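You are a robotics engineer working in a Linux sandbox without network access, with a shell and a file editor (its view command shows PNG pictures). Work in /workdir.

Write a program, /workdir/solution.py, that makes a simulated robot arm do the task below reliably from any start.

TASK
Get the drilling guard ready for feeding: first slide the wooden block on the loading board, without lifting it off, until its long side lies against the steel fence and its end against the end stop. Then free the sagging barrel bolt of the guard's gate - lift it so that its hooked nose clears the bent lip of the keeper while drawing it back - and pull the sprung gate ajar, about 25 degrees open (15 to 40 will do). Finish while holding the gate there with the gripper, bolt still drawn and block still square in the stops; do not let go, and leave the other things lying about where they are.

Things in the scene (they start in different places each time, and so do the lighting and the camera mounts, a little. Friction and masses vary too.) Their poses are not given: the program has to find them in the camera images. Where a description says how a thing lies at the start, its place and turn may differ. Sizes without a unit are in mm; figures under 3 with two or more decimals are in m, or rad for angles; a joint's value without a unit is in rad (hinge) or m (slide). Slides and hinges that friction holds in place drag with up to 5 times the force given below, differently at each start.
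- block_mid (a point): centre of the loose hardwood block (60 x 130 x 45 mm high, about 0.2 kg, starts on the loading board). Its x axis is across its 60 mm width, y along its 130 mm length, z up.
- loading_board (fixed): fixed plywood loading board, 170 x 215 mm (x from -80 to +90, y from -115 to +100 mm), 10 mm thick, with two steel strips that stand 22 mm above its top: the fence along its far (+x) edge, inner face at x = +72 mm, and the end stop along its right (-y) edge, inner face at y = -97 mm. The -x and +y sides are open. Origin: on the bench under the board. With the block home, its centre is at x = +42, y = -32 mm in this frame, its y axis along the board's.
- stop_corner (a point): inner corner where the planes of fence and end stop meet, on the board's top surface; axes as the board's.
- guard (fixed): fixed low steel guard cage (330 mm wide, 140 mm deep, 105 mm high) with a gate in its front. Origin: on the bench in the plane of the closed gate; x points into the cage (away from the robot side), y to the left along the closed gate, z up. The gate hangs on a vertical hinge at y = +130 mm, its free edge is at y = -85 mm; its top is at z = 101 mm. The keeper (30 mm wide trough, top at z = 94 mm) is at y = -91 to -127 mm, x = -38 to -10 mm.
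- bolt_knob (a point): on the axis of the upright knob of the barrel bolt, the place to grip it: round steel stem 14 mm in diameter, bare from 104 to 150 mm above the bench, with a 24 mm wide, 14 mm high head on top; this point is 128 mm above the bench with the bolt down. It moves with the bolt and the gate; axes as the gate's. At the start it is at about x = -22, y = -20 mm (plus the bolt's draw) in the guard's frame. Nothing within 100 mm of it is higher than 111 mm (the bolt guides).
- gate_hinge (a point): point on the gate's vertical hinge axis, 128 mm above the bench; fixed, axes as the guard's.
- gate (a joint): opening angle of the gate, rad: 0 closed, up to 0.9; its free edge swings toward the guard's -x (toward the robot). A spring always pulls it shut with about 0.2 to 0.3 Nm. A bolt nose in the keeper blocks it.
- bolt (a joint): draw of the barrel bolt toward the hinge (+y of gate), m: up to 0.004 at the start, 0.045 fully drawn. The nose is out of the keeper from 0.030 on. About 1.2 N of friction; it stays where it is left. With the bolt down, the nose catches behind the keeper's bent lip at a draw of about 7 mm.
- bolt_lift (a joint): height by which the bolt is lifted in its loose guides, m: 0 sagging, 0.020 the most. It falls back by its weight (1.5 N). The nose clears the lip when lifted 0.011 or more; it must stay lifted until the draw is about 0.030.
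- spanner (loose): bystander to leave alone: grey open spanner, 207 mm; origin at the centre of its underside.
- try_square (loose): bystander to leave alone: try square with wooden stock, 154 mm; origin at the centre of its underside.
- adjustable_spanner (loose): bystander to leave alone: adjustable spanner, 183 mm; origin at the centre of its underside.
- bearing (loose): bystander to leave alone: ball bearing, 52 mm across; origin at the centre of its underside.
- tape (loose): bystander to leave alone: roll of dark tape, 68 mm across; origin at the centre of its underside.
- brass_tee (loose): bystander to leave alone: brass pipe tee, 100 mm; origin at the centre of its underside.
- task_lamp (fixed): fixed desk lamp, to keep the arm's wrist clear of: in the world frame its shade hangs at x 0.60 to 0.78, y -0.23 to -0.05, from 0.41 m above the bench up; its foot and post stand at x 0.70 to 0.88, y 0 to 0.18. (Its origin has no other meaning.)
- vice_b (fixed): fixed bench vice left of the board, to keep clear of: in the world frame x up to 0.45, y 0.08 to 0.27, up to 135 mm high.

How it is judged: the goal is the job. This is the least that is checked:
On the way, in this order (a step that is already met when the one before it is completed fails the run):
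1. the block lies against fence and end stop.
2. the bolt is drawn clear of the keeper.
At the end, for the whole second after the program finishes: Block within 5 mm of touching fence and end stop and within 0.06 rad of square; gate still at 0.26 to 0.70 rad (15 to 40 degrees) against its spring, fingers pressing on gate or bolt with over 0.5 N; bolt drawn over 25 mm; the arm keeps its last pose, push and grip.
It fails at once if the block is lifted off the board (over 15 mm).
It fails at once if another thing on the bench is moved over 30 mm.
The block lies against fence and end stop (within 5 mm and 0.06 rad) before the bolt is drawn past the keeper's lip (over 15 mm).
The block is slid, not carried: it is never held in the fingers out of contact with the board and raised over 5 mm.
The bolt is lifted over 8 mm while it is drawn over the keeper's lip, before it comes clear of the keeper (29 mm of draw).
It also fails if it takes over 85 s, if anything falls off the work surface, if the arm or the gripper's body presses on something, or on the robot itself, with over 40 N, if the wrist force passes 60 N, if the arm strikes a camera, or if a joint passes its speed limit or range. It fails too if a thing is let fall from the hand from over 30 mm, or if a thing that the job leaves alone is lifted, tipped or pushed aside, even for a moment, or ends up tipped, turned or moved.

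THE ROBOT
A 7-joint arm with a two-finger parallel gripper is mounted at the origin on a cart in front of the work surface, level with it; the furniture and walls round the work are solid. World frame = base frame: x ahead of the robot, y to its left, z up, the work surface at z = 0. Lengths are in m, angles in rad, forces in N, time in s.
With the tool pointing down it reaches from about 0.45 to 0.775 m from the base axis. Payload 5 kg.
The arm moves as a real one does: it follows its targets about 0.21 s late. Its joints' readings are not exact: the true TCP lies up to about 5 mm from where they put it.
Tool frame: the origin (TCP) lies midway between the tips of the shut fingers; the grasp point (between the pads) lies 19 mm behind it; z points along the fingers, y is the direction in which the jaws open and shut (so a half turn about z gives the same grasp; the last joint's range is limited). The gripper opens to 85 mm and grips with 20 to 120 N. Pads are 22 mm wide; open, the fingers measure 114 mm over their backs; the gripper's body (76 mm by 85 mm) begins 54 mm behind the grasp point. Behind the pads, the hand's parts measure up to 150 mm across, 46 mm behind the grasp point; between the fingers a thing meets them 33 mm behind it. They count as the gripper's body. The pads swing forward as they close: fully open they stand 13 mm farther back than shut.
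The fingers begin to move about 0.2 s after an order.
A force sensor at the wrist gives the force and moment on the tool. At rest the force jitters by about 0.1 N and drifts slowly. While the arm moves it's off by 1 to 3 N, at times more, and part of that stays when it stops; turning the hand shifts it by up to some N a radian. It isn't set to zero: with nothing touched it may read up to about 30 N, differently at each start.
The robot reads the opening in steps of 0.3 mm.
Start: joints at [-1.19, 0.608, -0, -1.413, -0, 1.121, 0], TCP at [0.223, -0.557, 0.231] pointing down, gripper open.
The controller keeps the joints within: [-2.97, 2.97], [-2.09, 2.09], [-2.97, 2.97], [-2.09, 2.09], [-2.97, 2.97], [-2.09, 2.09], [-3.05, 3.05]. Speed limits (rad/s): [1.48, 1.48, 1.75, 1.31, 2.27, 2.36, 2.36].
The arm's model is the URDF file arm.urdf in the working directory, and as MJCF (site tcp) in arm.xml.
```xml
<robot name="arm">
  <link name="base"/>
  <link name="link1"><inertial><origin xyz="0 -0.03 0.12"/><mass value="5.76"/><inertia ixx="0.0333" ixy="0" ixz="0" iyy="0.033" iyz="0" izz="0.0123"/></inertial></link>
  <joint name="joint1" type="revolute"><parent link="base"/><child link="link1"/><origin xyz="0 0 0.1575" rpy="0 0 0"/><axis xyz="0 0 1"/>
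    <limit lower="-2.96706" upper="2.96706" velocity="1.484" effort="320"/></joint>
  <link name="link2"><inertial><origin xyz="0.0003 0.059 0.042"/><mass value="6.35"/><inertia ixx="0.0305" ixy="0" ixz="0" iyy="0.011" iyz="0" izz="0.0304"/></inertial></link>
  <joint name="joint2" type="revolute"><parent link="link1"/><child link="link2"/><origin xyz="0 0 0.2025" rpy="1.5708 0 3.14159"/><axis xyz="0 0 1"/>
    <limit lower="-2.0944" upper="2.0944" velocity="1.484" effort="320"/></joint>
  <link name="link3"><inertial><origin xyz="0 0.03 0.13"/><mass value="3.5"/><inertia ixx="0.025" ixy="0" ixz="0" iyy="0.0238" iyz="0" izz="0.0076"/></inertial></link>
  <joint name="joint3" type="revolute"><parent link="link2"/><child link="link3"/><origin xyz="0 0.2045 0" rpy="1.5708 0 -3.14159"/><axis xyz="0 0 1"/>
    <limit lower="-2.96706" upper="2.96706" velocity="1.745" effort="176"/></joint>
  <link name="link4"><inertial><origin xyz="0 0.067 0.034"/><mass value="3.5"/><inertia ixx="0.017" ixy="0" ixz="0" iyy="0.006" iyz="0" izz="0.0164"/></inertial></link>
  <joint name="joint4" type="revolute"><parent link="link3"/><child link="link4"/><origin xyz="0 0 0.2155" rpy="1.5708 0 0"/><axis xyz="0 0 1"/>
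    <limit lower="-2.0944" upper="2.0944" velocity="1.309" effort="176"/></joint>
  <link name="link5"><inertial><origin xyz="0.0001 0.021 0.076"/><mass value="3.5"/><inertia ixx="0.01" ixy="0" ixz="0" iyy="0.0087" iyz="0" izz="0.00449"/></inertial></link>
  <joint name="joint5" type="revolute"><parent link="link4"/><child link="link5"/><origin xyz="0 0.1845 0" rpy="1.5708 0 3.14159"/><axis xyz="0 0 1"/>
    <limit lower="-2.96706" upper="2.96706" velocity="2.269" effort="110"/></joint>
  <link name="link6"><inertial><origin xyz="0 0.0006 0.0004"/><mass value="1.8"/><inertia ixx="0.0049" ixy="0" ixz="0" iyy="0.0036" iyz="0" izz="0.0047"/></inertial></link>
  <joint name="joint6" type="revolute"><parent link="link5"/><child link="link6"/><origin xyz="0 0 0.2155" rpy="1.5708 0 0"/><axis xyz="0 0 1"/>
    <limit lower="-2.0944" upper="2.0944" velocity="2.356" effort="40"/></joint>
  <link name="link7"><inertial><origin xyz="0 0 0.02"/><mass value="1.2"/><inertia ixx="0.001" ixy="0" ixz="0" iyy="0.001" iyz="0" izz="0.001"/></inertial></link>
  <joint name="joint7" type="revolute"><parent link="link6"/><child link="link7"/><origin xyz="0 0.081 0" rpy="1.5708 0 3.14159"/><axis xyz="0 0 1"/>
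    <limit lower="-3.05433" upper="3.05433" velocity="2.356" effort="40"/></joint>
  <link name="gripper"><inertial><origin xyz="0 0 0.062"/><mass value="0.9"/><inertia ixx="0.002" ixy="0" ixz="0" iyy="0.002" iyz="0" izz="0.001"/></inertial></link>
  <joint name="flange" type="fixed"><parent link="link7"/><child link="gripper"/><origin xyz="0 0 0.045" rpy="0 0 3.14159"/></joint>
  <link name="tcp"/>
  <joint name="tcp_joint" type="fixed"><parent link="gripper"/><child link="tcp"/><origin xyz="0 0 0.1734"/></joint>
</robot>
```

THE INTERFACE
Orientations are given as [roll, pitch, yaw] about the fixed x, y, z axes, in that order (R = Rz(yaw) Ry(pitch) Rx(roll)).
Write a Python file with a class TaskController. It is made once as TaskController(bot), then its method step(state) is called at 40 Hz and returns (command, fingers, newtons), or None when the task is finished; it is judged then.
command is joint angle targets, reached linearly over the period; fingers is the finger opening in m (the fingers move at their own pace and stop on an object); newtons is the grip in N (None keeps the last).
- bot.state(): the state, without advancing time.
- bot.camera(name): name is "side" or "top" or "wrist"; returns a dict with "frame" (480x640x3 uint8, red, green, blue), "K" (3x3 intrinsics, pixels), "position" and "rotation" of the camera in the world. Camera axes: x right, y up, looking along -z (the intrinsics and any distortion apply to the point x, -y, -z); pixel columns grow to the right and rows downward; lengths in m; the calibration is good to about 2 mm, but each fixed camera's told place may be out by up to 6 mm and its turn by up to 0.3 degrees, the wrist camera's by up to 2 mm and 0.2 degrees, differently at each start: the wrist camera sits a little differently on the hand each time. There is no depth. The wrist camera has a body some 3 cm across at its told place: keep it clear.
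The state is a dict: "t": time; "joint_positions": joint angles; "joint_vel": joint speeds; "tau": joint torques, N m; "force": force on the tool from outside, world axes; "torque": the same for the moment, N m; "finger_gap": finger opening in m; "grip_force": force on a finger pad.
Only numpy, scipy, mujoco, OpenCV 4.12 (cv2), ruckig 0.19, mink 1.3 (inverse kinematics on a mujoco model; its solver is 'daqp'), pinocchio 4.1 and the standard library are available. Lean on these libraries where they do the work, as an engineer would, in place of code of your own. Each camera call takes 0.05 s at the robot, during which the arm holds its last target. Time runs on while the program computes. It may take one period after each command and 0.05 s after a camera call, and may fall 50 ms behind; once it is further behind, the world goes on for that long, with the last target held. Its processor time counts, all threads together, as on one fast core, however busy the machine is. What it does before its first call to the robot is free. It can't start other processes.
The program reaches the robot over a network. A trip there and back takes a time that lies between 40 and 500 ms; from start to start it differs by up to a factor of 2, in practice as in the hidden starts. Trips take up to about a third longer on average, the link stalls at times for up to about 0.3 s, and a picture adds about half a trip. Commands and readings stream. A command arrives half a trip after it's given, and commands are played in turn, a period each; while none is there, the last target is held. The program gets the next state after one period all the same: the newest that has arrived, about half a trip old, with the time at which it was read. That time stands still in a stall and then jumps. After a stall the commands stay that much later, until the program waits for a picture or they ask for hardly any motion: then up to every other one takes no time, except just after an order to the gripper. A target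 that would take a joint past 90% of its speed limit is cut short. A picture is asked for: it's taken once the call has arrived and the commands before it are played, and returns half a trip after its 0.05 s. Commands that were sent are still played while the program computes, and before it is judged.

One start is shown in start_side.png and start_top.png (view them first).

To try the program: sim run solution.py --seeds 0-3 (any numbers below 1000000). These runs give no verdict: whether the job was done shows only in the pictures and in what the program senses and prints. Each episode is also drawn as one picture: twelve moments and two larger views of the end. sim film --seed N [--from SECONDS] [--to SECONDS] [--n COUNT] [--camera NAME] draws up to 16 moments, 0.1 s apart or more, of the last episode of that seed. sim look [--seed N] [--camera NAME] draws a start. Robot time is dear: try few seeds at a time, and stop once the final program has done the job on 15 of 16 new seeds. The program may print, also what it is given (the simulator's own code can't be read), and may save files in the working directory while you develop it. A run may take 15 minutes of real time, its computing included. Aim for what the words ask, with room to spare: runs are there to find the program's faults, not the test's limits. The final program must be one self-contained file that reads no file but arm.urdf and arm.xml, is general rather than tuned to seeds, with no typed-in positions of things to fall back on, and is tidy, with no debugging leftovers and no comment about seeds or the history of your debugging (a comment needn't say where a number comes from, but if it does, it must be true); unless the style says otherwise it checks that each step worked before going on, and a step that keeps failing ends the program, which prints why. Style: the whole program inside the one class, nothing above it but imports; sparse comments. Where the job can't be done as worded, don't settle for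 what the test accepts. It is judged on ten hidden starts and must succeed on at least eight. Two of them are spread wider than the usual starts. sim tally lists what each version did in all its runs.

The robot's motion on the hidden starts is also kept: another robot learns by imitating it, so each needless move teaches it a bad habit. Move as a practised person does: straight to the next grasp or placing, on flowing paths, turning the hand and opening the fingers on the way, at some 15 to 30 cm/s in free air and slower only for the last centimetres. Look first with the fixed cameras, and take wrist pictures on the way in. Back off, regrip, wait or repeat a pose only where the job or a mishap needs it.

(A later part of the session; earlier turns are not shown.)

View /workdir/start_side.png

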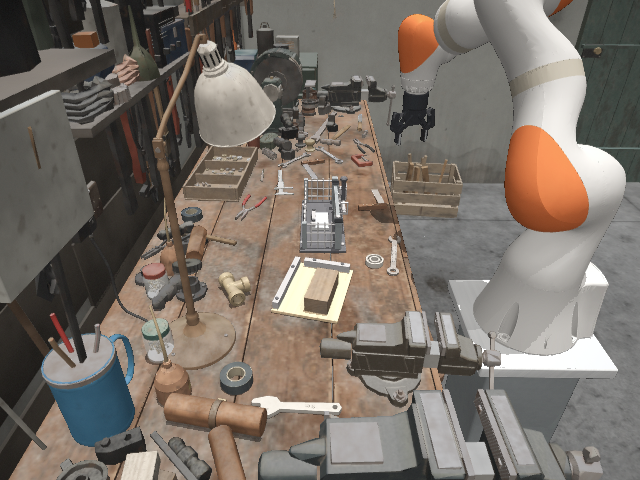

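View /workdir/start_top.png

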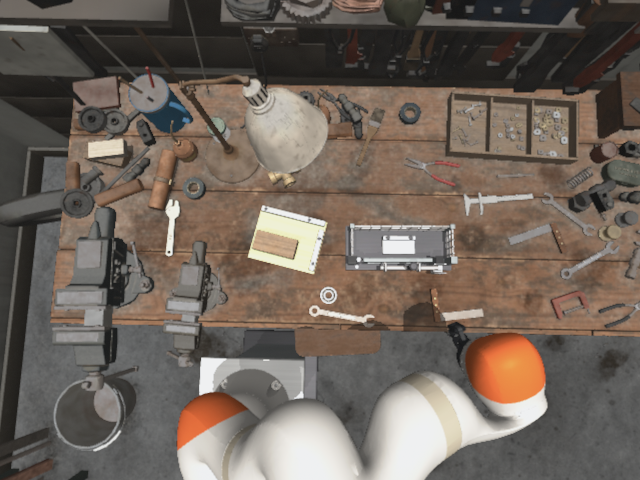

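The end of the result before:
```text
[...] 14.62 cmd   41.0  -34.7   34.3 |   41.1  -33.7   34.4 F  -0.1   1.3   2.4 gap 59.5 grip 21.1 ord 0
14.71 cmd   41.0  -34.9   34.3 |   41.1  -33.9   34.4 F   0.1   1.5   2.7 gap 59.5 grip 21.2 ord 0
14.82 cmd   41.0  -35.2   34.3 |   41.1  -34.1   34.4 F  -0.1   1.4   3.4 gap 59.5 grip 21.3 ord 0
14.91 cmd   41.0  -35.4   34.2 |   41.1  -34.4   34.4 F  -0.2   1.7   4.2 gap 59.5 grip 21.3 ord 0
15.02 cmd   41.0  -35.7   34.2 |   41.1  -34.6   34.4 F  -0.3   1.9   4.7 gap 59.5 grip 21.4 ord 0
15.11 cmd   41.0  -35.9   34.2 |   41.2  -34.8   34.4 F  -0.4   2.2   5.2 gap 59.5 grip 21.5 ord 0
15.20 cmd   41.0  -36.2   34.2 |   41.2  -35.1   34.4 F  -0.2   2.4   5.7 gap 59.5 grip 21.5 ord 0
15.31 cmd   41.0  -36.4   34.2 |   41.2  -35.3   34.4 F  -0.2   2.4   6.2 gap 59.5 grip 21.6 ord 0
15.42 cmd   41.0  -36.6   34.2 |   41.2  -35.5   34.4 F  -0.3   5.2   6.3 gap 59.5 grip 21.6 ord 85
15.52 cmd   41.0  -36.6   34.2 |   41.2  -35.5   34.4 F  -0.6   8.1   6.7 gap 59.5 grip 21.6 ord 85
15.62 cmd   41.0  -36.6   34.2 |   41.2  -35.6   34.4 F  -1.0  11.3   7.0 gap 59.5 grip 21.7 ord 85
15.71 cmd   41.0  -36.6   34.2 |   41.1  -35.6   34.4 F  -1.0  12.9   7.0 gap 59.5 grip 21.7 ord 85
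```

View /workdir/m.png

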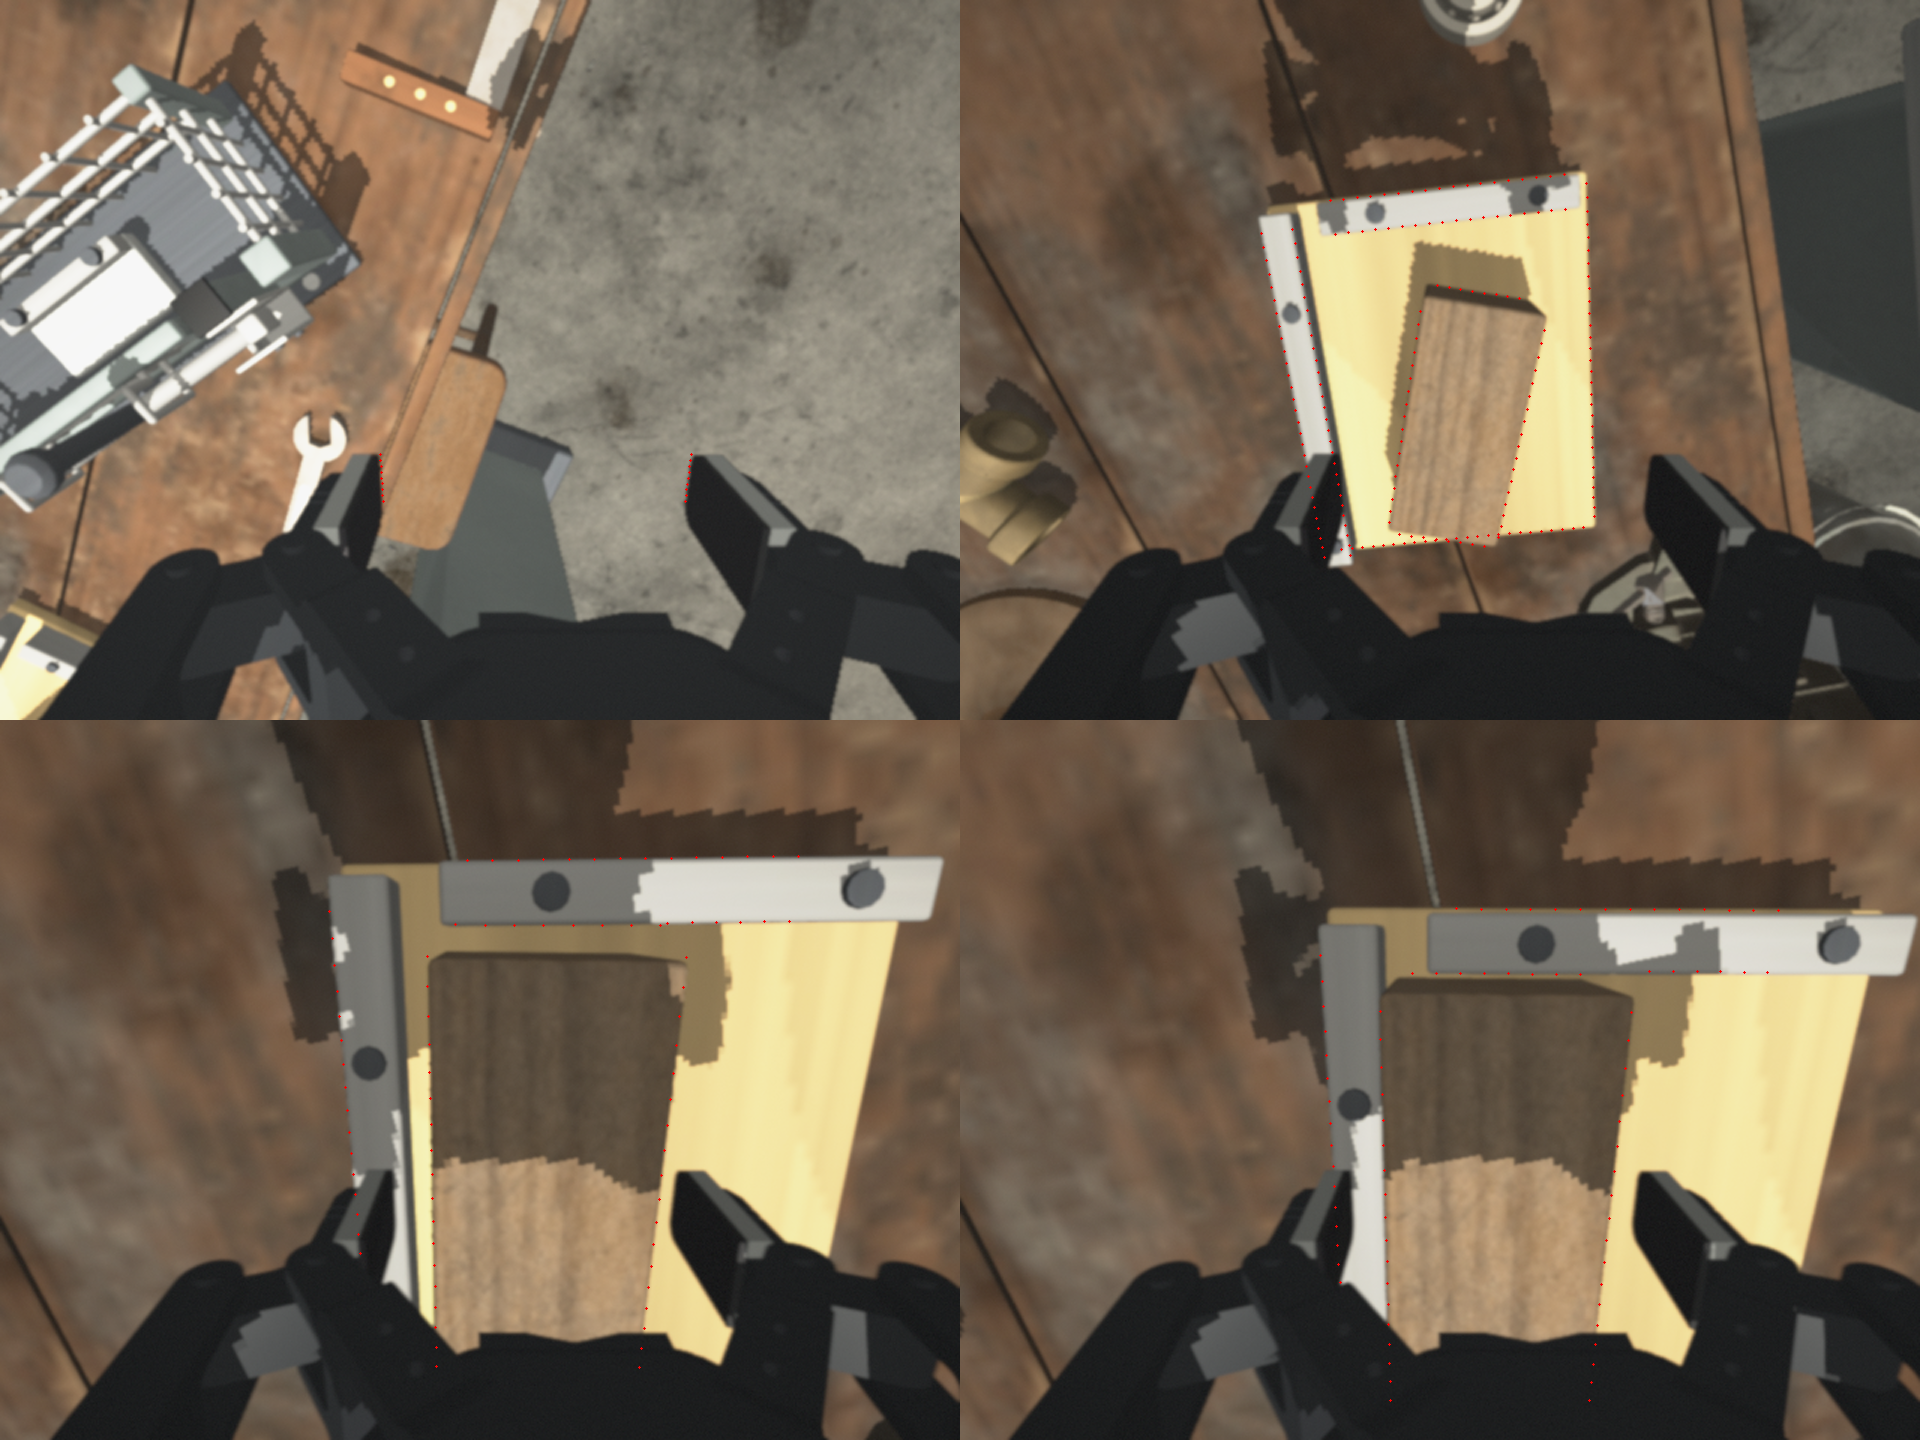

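```bash
cd /workdir; cp data/r_44078_3875.pkl data/gap.pkl; PYTHONPATH=dev python3 - <<'E'
from ed import *
rep("[b, 3 * (g - r), ","[b, 4 * (g - r) + 1.5 * (g - b), ")
rep("GREY","PALE")
rep("    BRIGHT, PALE, YELLOW = range(3)\n","    # Picture layers: steel stands out in BRIGHT, steel and board alike in PALE, the board in YELLOW.\n    BRIGHT, PALE, YELLOW = range(3)\n")
rep("        squared = (self.pose + short) / 2","        short[2] = self.pose[2]\n        squared = (self.pose + short) / 2")
rep("firm = np.median(drags[len(drags) // 2:]) + 3.0","firm = 3.0 + max(np.median(drags[len(drags) // 2:]), 0.35 * self.load()[2])")
rep("        felt = np.zeros(2, bool)\n","")
rep("felt |= ","felt = ")
rep("""        slack = np.array([0.003, 0.003, 1e-5, 0.01])
""","")
rep("self.stop_edges, board, slack)","self.stop_edges, board, np.array([0.003, 0.003, 1e-5, 0.002]))")
rep("self.seated_block_edges, block, slack)","self.seated_block_edges, block, np.array([0.003, 0.003, 1e-5, 0.01]))")
rep("abs(y)) < 0.002 ","abs(y)) < 0.0025 ")
rep("""            if (yield from self.guarded(self.follow(route, 0.22), 15)) and (yield from self.clamp(self.BLOCK_WIDTH)):""","""            arrived = yield from self.guarded(self.follow(route, 0.22), 15)
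            if arrived and (yield from self.clamp(self.BLOCK_WIDTH)):""")
rep("""            descent = self.follow([self.backed(grasp, 0.06), grasp], 0.18)
            if (yield from self.guarded(descent, 15)) and""","""            drawn = self.hand_on_knob(self.DRAW, self.LIFT)
            arrived = yield from self.guarded(self.follow([self.backed(grasp, 0.06), grasp], 0.18), 15)
            if arrived and""")
rep("self.follow([self.hand_on_knob(self.DRAW, self.LIFT)], 0.06)","self.follow([drawn], 0.06)")
rep("along a-b, in mm; the inside is on its left.","along a-b (in mm), inside to the left.")
rep("""Edges of a box's top; given the eye, the box's outline down to the height foot.\"\"\"""","""Front, right, back and left edges of a box's top (x and y in mm).

        Given the eye, a side that faces it is outlined at the height foot instead.
        \"\"\"""")
rep("    KNOB_GRIP_Z,","    # At this height the pads take the knob by its head and stay well above the bolt guides.\n    KNOB_GRIP_Z = 0.140\n   ")
rep("AJAR = 0.140, ","AJAR = ")
save()
E
sed -i 's/use(3);t0/use(3);t.guard=t.guard;t0/; s/    use(4);t0/    if P[4][0]!="wrist" or "44078" in fn:continue\n    use(4);t0/' dev/t6.py; python3 dev/t6.py; cat > dev/t7.py <<'E'
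from t1 import *
D=pickle.load(open('data/gap.pkl','rb'));t.camera_offset=0;b=D['fits'][4][2]
for i in (3,4,5):
    t.bot.c=D['pics'][i][1];b2,k,ok=t.locate_released_block(b,t.place(b,t.HOME+[-.005*(i==3),.002,0,0]));print((t.relative(b2,k)-t.HOME).round(4),ok)
E
python3 dev/t7.py; sed -i 's/^t=T.__new__(T);/t=T.__new__(T);/' dev/t1b.py; python3 dev/t1b.py | head -3;  cat solution.py dev/wrap.txt dev/inj.txt > dev_sol.py; sim run dev_sol.py --seeds 2
```

```text
39357_8790.pkl 1.3 d [ 0.43 -0.21 -0.    0.18] gap [ 0.37 -0.12  0.   -9.89] [1.   0.96 0.81 0.63 0.85 0.62 1.   0.78 0.83] [  4.17   1.68   2.32 -14.29] [ 2.45 -0.39  0.09 -6.3 ] [0.04 0.03 0.03]
39833_5723.pkl 1.6 d [ 0.17  0.11 -0.    0.52] gap [ 0.32 -0.14  0.   -3.53] [0.94 0.99 0.96 0.98 1.   1.   1.   0.84 0.87] [ 6.87  5.18  1.26 -8.45] [ 5.01  3.58 -1.02 -6.39] [0.05 0.03 0.03]
41308_2193.pkl 0.0 d [ 0.73  0.39 -0.   -1.31] gap [0.13 0.19 0.   0.81] [0.89 0.99 0.96 1.   1.   1.   1.   0.79 0.85] [-1.57  8.26  2.23 -4.05] [ 0.89  5.81  0.48 -1.31] [0.05 0.04 0.04]
41589_7336.pkl 0.7 d [ 0.12  0.28 -0.   -0.19] gap [ 0.26  0.36  0.   -9.15] [1.   0.99 0.92 1.   1.   1.   1.   0.88 0.87] [ 2.93  2.43 -1.71 -8.05] [ 5.92  3.55 -2.77 -3.24] [0.05 0.04 0.03]
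41912_6936.pkl 0.6 d [ 0.19 -0.05 -0.   -0.7 ] gap [-0.2   0.39  0.   -4.51] [0.94 0.89 0.93 1.   0.97 1.   1.   0.83 0.88] [ 4.35  1.69 -0.57 -6.63] [ 4.53 -1.19 -1.68 -5.41] [0.05 0.04 0.04]
49084_4097.pkl -1.4 d [ 0.13  1.42  0.   -0.73] gap [-0.19  0.09  0.    1.25] [0.94 1.   0.93 0.87 0.97 0.94 0.76 0.9  0.85] [ 1.01 -0.82 -0.03 -1.47] [ 0.02 -1.8  -1.33 -3.34] [0.05 0.04 0.03]
54978_6793.pkl -0.6 d [-0.8  -0.2  -0.    0.24] gap [-0.3   0.38  0.   -0.41] [1.   0.97 0.95 0.94 0.9  0.86 1.   0.97 0.81] [ -2.9    8.17   0.4  -11.  ] [-3.79  6.38 -0.5  -3.61] [0.04 0.03 0.03]
64443_9087.pkl 0.1 d [ 0.22 -0.2  -0.    0.03] gap [-0.08  0.34  0.   -1.14] [1.   0.98 0.91 1.   1.   1.   1.   0.78 0.85] [  2.22  10.04   1.44 -13.18] [ 1.96  9.3   0.01 -4.79] [0.04 0.03 0.03]
67881_7401.pkl -1.0 d [ 0.39 -0.35 -0.   -2.46] gap [ 0.17 -0.19 -0.   -1.02] [0.94 0.97 0.92 0.92 0.91 0.79 1.   0.78 0.78] [-8.76  4.96  0.21 -4.94] [-7.24  2.93 -1.3  -4.13] [0.05 0.04 0.04]
[-0.01    0.0071  0.     -0.0201] True
[-0.0016  0.0021  0.     -0.0006] True
[-0.0008  0.0006  0.      0.0037] True
[ 0.419 -0.12  -0.    -0.242  0.397 -0.481 -0.    -0.591 -0.034 -0.014 -0.    -0.513  0.465 -0.156 -0.    -0.242  0.926  0.811  0.673  0.569]
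[ 0.596  0.064  0.     0.242  0.589 -0.309  0.     0.491  0.017  0.022  0.     0.379  0.636  0.036  0.     0.242  1.     0.969  1.     0.727]
[ 0.495 -0.055  0.     0.011  0.506 -0.414 -0.    -0.108 -0.007  0.002 -0.    -0.001  0.539 -0.084  0.     0.011  0.986  0.925  1.     0.637]
seed 2: ran (11.95 s, 0.57 s of it while the program computed)
  peaks (forces smoothed over 0.04 s; joint_speed as a share of its limit): {'wrist_N': 25.82, 'joint_speed': 0.44}
  printed:
    felt False 6.275
    Block 10.0 mm from the fence, 7.1 mm from the end stop, -0.020 rad off square.
    felt True 9.725
    Block 0.1 mm from the fence, 0.1 mm from the end stop, 0.003 rad off square.
    Giving up: test ends
    off -2.7569027821857885e-05 tilt -1.9523392101525224e-43
    data/r_44078_3875.pkl
    0 pad_edges [ 0.223  -0.557   0.2313 -1.19  ] 1.0
    2 board_edges [ 4.447e-01 -3.960e-02 -3.000e-04 -2.145e-01] 0.91
    2 block_edges [ 4.441e-01 -3.360e-02 -3.000e-04 -4.758e-01] 0.85
    3 stop_edges [ 4.444e-01 -3.990e-02 -3.000e-04 -2.122e-01] 0.97
    3 seated_block_edges [ 0.4704 -0.071  -0.     -0.232 ] 1.0
    4 stop_edges [ 4.447e-01 -4.010e-02 -3.000e-04 -2.141e-01] 0.97
    4 seated_block_edges [ 4.789e-01 -8.020e-02  1.000e-04 -2.112e-01] 0.97
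seed 2 drawn, picture: /workdir/pics/film_19_2.png
1 run
```

```bash
cd /workdir; awk 'length>120' solution.py; sim run solution.py --seeds 500-503; sim run solution.py --seeds 504-507
```

```text
seed 500: ran (17.7 s, 0.57 s of it while the program computed)
  peaks (forces smoothed over 0.04 s; joint_speed as a share of its limit): {'wrist_N': 29.96, 'joint_speed': 0.67}
  printed:
    Block -0.4 mm from the fence, -0.1 mm from the end stop, 0.001 rad off square.
    Bolt drawn, gate held at 24.6 degrees.
seed 501: ran (18.62 s, 0.53 s of it while the program computed)
  peaks (forces smoothed over 0.04 s; joint_speed as a share of its limit): {'wrist_N': 31.36, 'joint_speed': 0.69}
  printed:
    Block -0.0 mm from the fence, -0.2 mm from the end stop, 0.000 rad off square.
    Bolt drawn, gate held at 24.6 degrees.
seed 502: ran (17.82 s, 0.51 s of it while the program computed)
  peaks (forces smoothed over 0.04 s; joint_speed as a share of its limit): {'wrist_N': 25.69, 'joint_speed': 0.72}
  printed:
    Block 0.4 mm from the fence, 0.5 mm from the end stop, 0.001 rad off square.
    Bolt drawn, gate held at 24.1 degrees.
seed 503: ran (17.18 s, 0.57 s of it while the program computed)
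  peaks (forces smoothed over 0.04 s; joint_speed as a share of its limit): {'wrist_N': 34.29, 'joint_speed': 0.72}
  printed:
    Block -0.0 mm from the fence, 0.1 mm from the end stop, 0.001 rad off square.
    Bolt drawn, gate held at 24.6 degrees.
seed 500 drawn, picture: /workdir/pics/film_23_500.png
seed 501 drawn, picture: /workdir/pics/film_23_501.png
seed 502 drawn, picture: /workdir/pics/film_23_502.png
seed 503 drawn, picture: /workdir/pics/film_23_503.png
4 run
seed 504: ran (17.52 s, 0.51 s of it while the program computed)
  peaks (forces smoothed over 0.04 s; joint_speed as a share of its limit): {'wrist_N': 29.83, 'joint_speed': 0.64}
  printed:
    Block 0.3 mm from the fence, 0.5 mm from the end stop, -0.002 rad off square.
    Bolt drawn, gate held at 24.6 degrees.
seed 505: ran (16.33 s, 0.53 s of it while the program computed)
  peaks (forces smoothed over 0.04 s; joint_speed as a share of its limit): {'wrist_N': 25.93, 'joint_speed': 0.57}
  printed:
    Block -0.1 mm from the fence, -0.1 mm from the end stop, -0.002 rad off square.
    Bolt drawn, gate held at 24.6 degrees.
seed 506: ran (16.12 s, 0.54 s of it while the program computed)
  peaks (forces smoothed over 0.04 s; joint_speed as a share of its limit): {'wrist_N': 25.83, 'joint_speed': 0.61}
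  printed:
    Block 1.0 mm from the fence, 0.2 mm from the end stop, -0.001 rad off square.
    Bolt drawn, gate held at 24.6 degrees.
seed 507: ran (17.42 s, 0.53 s of it while the program computed)
  peaks (forces smoothed over 0.04 s; joint_speed as a share of its limit): {'wrist_N': 29.25, 'joint_speed': 0.72}
  printed:
    Block -0.1 mm from the fence, -0.0 mm from the end stop, 0.000 rad off square.
    Bolt drawn, gate held at 24.6 degrees.
seed 504 drawn, picture: /workdir/pics/film_27_504.png
seed 505 drawn, picture: /workdir/pics/film_27_505.png
seed 506 drawn, picture: /workdir/pics/film_27_506.png
seed 507 drawn, picture: /workdir/pics/film_27_507.png
4 run
```

```bash
cd /workdir; cat > dev/fin.py <<'E'
import cv2,numpy as np,glob,sys
ims=[cv2.imread(glob.glob(f'pics/film_*_{s}.png')[0])[675:] for s in range(int(sys.argv[1]),int(sys.argv[1])+8)]
ims=[np.hstack([i[:,:600],cv2.resize(i[110:335,760:1060],None,fx=2,fy=2,interpolation=cv2.INTER_CUBIC)]) for i in ims]
cv2.imwrite('m.png',cv2.resize(np.vstack([np.hstack(ims[k:k+2]) for k in range(0,8,2)]),None,fx=.8,fy=.8,interpolation=cv2.INTER_AREA))
E
python3 dev/fin.py 500
```

View /workdir/m.png

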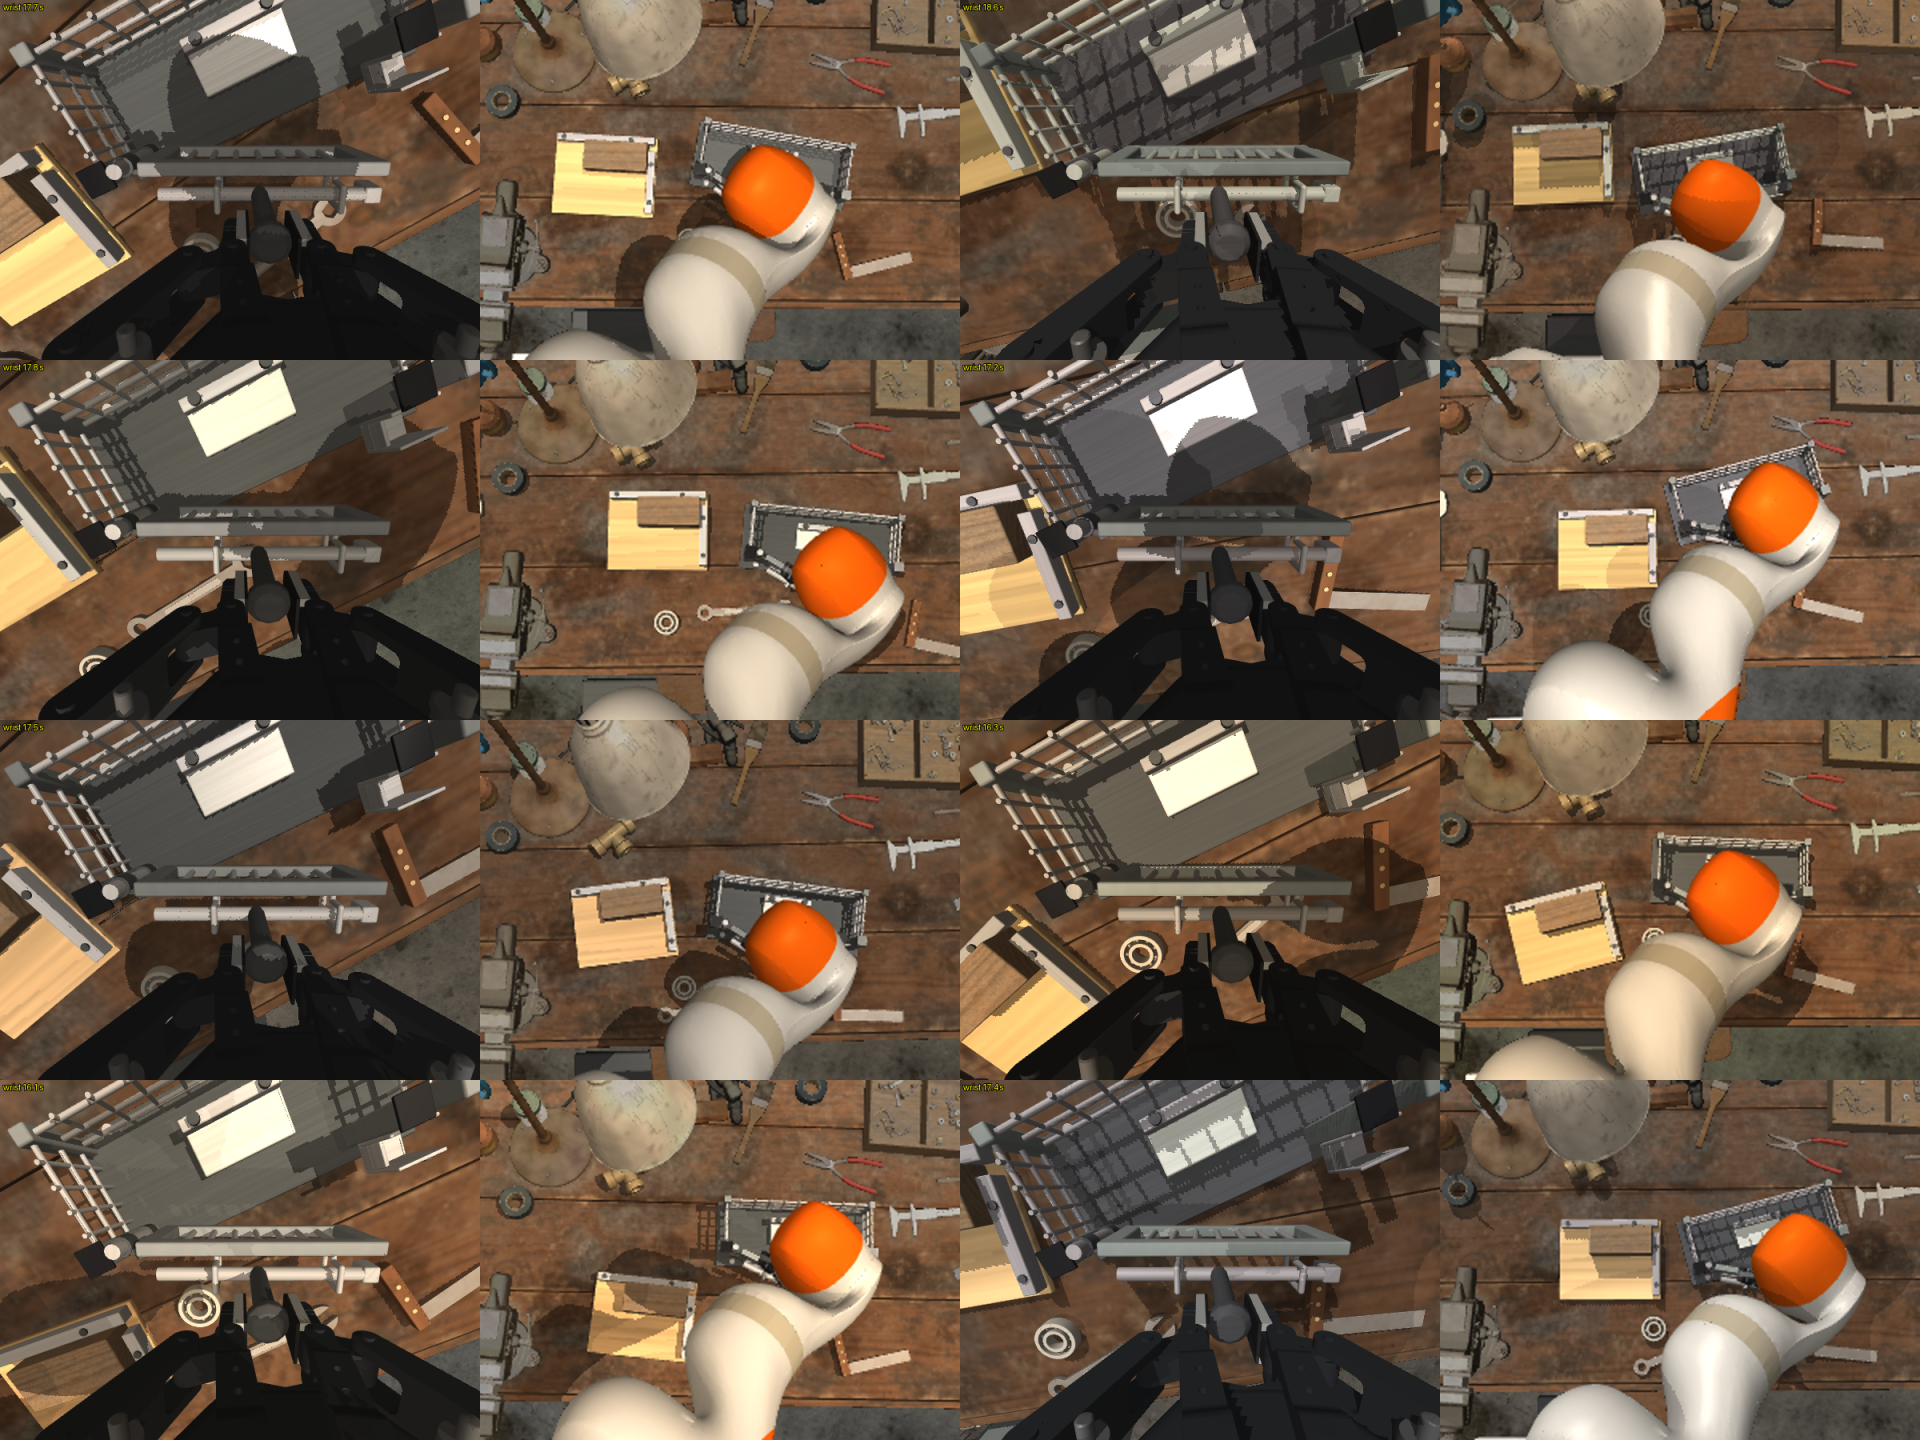

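```bash
cd /workdir; sim run solution.py --seeds 508-511 | grep -v drawn,\ pic; sim run solution.py --seeds 512-515| grep -v drawn,\ pic; python3 dev/fin.py 508; sim tally solution.py
```

View /workdir/m.png

```text
seed 508: ran (17.35 s, 0.52 s of it while the program computed)
  peaks (forces smoothed over 0.04 s; joint_speed as a share of its limit): {'wrist_N': 28.32, 'joint_speed': 0.6}
  printed:
    Block 0.0 mm from the fence, 0.1 mm from the end stop, 0.002 rad off square.
    Bolt drawn, gate held at 24.1 degrees.
seed 509: ran (17.44 s, 0.51 s of it while the program computed)
  peaks (forces smoothed over 0.04 s; joint_speed as a share of its limit): {'wrist_N': 36.61, 'joint_speed': 0.53}
  printed:
    Block 0.2 mm from the fence, 0.0 mm from the end stop, -0.003 rad off square.
    Bolt drawn, gate held at 25.2 degrees.
seed 510: ran (17.22 s, 0.53 s of it while the program computed)
  peaks (forces smoothed over 0.04 s; joint_speed as a share of its limit): {'wrist_N': 28.13, 'joint_speed': 0.72}
  printed:
    Block 0.2 mm from the fence, 0.9 mm from the end stop, -0.001 rad off square.
    Bolt drawn, gate held at 24.6 degrees.
seed 511: ran (17.1 s, 0.5 s of it while the program computed)
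  peaks (forces smoothed over 0.04 s; joint_speed as a share of its limit): {'wrist_N': 30.28, 'joint_speed': 0.71}
  printed:
    Block -0.2 mm from the fence, 0.3 mm from the end stop, 0.000 rad off square.
    Bolt drawn, gate held at 24.6 degrees.
4 run
seed 512: ran (17.45 s, 0.52 s of it while the program computed)
  peaks (forces smoothed over 0.04 s; joint_speed as a share of its limit): {'wrist_N': 29.5, 'joint_speed': 0.69}
  printed:
    Block -0.3 mm from the fence, -0.0 mm from the end stop, 0.002 rad off square.
    Bolt drawn, gate held at 24.6 degrees.
seed 513: ran (16.72 s, 0.57 s of it while the program computed)
  peaks (forces smoothed over 0.04 s; joint_speed as a share of its limit): {'wrist_N': 33.15, 'joint_speed': 0.67}
  printed:
    Block 0.4 mm from the fence, 0.6 mm from the end stop, 0.003 rad off square.
    Bolt drawn, gate held at 25.2 degrees.
seed 514: ran (21.1 s, 0.56 s of it while the program computed)
  peaks (forces smoothed over 0.04 s; joint_speed as a share of its limit): {'wrist_N': 42.29, 'joint_speed': 0.66}
  printed:
    Block 2.5 mm from the fence, -0.1 mm from the end stop, -0.003 rad off square.
    Stopped by a force of 21 N.
    Block 2.4 mm from the fence, -0.0 mm from the end stop, -0.004 rad off square.
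    Block -0.5 mm from the fence, -0.2 mm from the end stop, -0.004 rad off square.
    Bolt drawn, gate held at 25.2 degrees.
seed 515: ran (17.57 s, 0.56 s of it while the program computed)
  peaks (forces smoothed over 0.04 s; joint_speed as a share of its limit): {'wrist_N': 42.02, 'joint_speed': 0.68}
  printed:
    Block -0.0 mm from the fence, 0.5 mm from the end stop, -0.003 rad off square.
    Bolt drawn, gate held at 24.6 degrees.
4 run
version 1, dev/probe.py: 2 runs, on seeds 0-1; peak wrist force 0 N, highest fall 0 mm, largest shift of a thing to be left alone 0 mm
version 2, dev/probe2.py: 1 runs, on seeds 0; peak wrist force 1 N, highest fall 0 mm, largest shift of a thing to be left alone 0 mm
version 3, dev_sol.py: 1 runs, on seeds 1; peak wrist force 60 N, highest fall 0 mm, largest shift of a thing to be left alone 0 mm
version 4, dev_sol.py: 1 runs, on seeds 1; peak wrist force 40 N, highest fall 0 mm, largest shift of a thing to be left alone 0 mm
version 5, dev_sol.py: 3 runs, on seeds 20,23,79; peak wrist force 30 N, highest fall 0 mm, largest shift of a thing to be left alone 0 mm
version 6, dev_sol.py: 3 runs, on seeds 25,78-79; peak wrist force 32 N, highest fall 0 mm, largest shift of a thing to be left alone 0 mm
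version 7, dev_sol.py: 3 runs, on seeds 115,130,151; peak wrist force 29 N, highest fall 0 mm, largest shift of a thing to be left alone 0 mm
version 8, dev_sol.py: 2 runs, on seeds 130,132; peak wrist force 36 N, highest fall 0 mm, largest shift of a thing to be left alone 0 mm
version 9, dev_sol.py: 1 runs, on seeds 2; peak wrist force 23 N, highest fall 0 mm, largest shift of a thing to be left alone 0 mm
version 10, dev_sol.py: 1 runs, on seeds 2; peak wrist force 23 N, highest fall 0 mm, largest shift of a thing to be left alone 0 mm
version 11, dev_sol.py: 1 runs, on seeds 2; peak wrist force 26 N, highest fall 0 mm, largest shift of a thing to be left alone 0 mm
version 12, solution.py as it stands: 16 runs, on seeds 500-515; peak wrist force 42 N, highest fall 0 mm, largest shift of a thing to be left alone 0 mm
```

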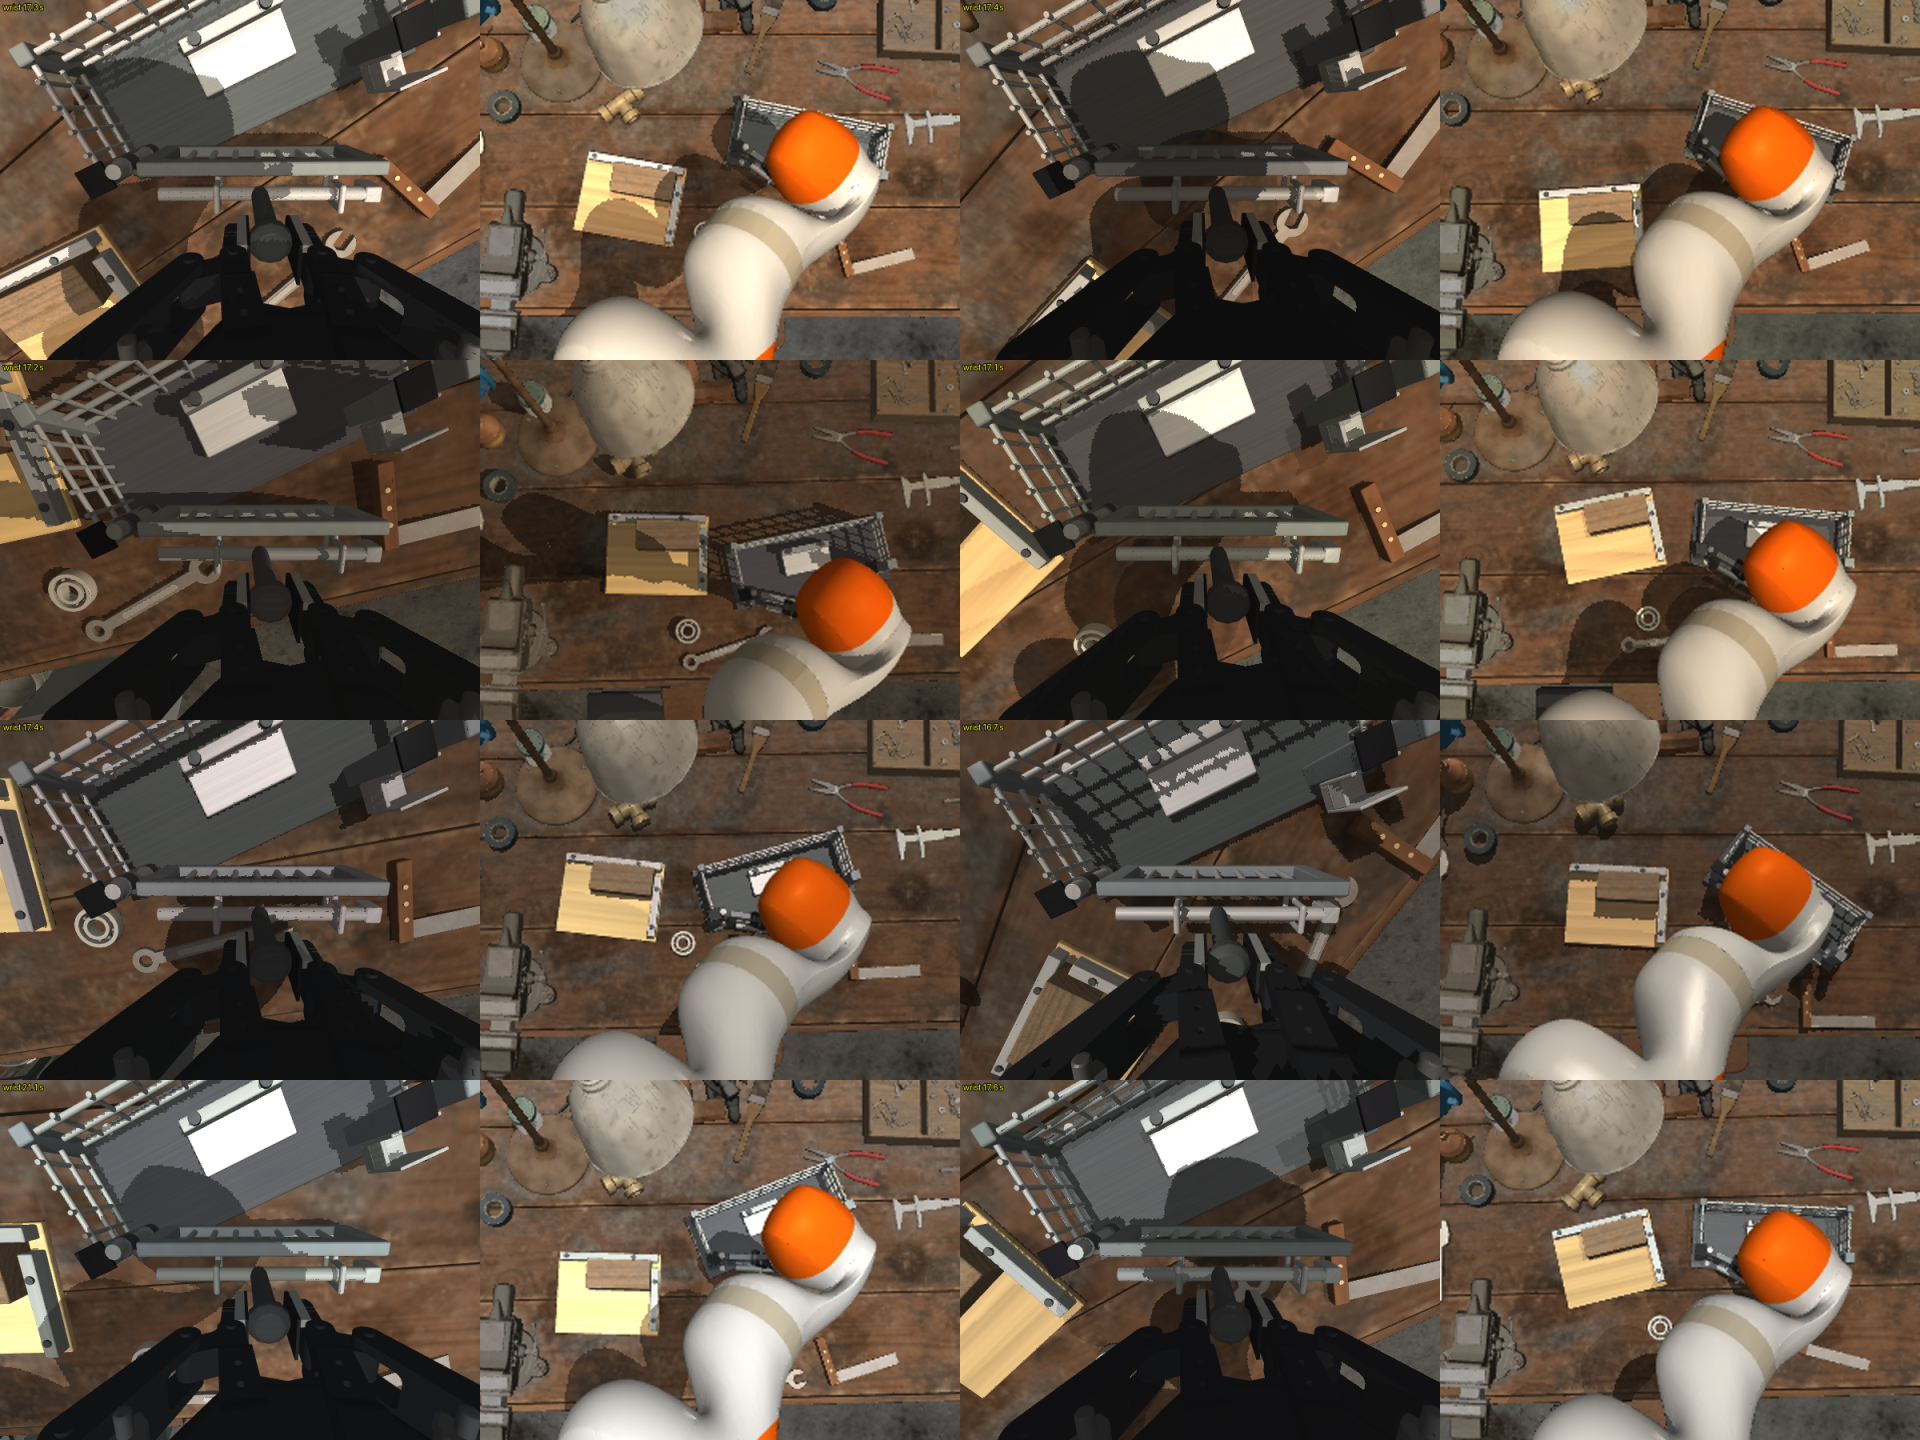

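```bash
cd /workdir; f=$(sim film --seed 514 --from 7 --to 12.5 --n 12 --camera wrist | awk '{print $2}'); cp $f m.png; rm -f dev_sol.py o1 m2.png m3.png
```

View /workdir/m.png

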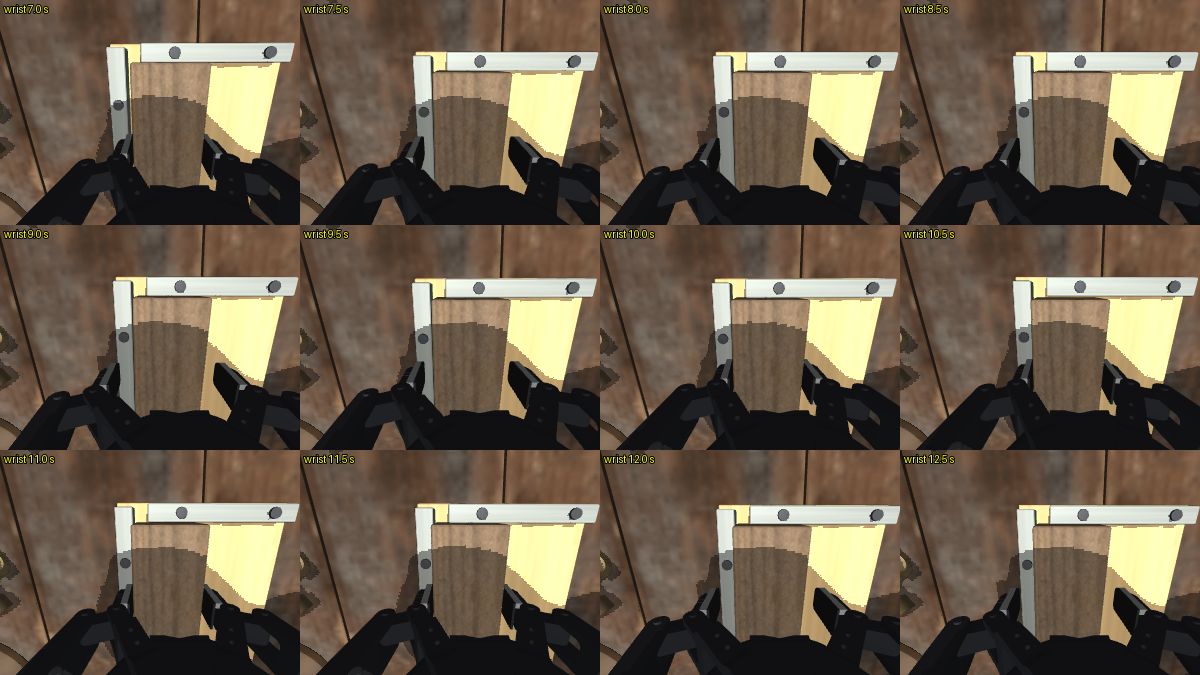

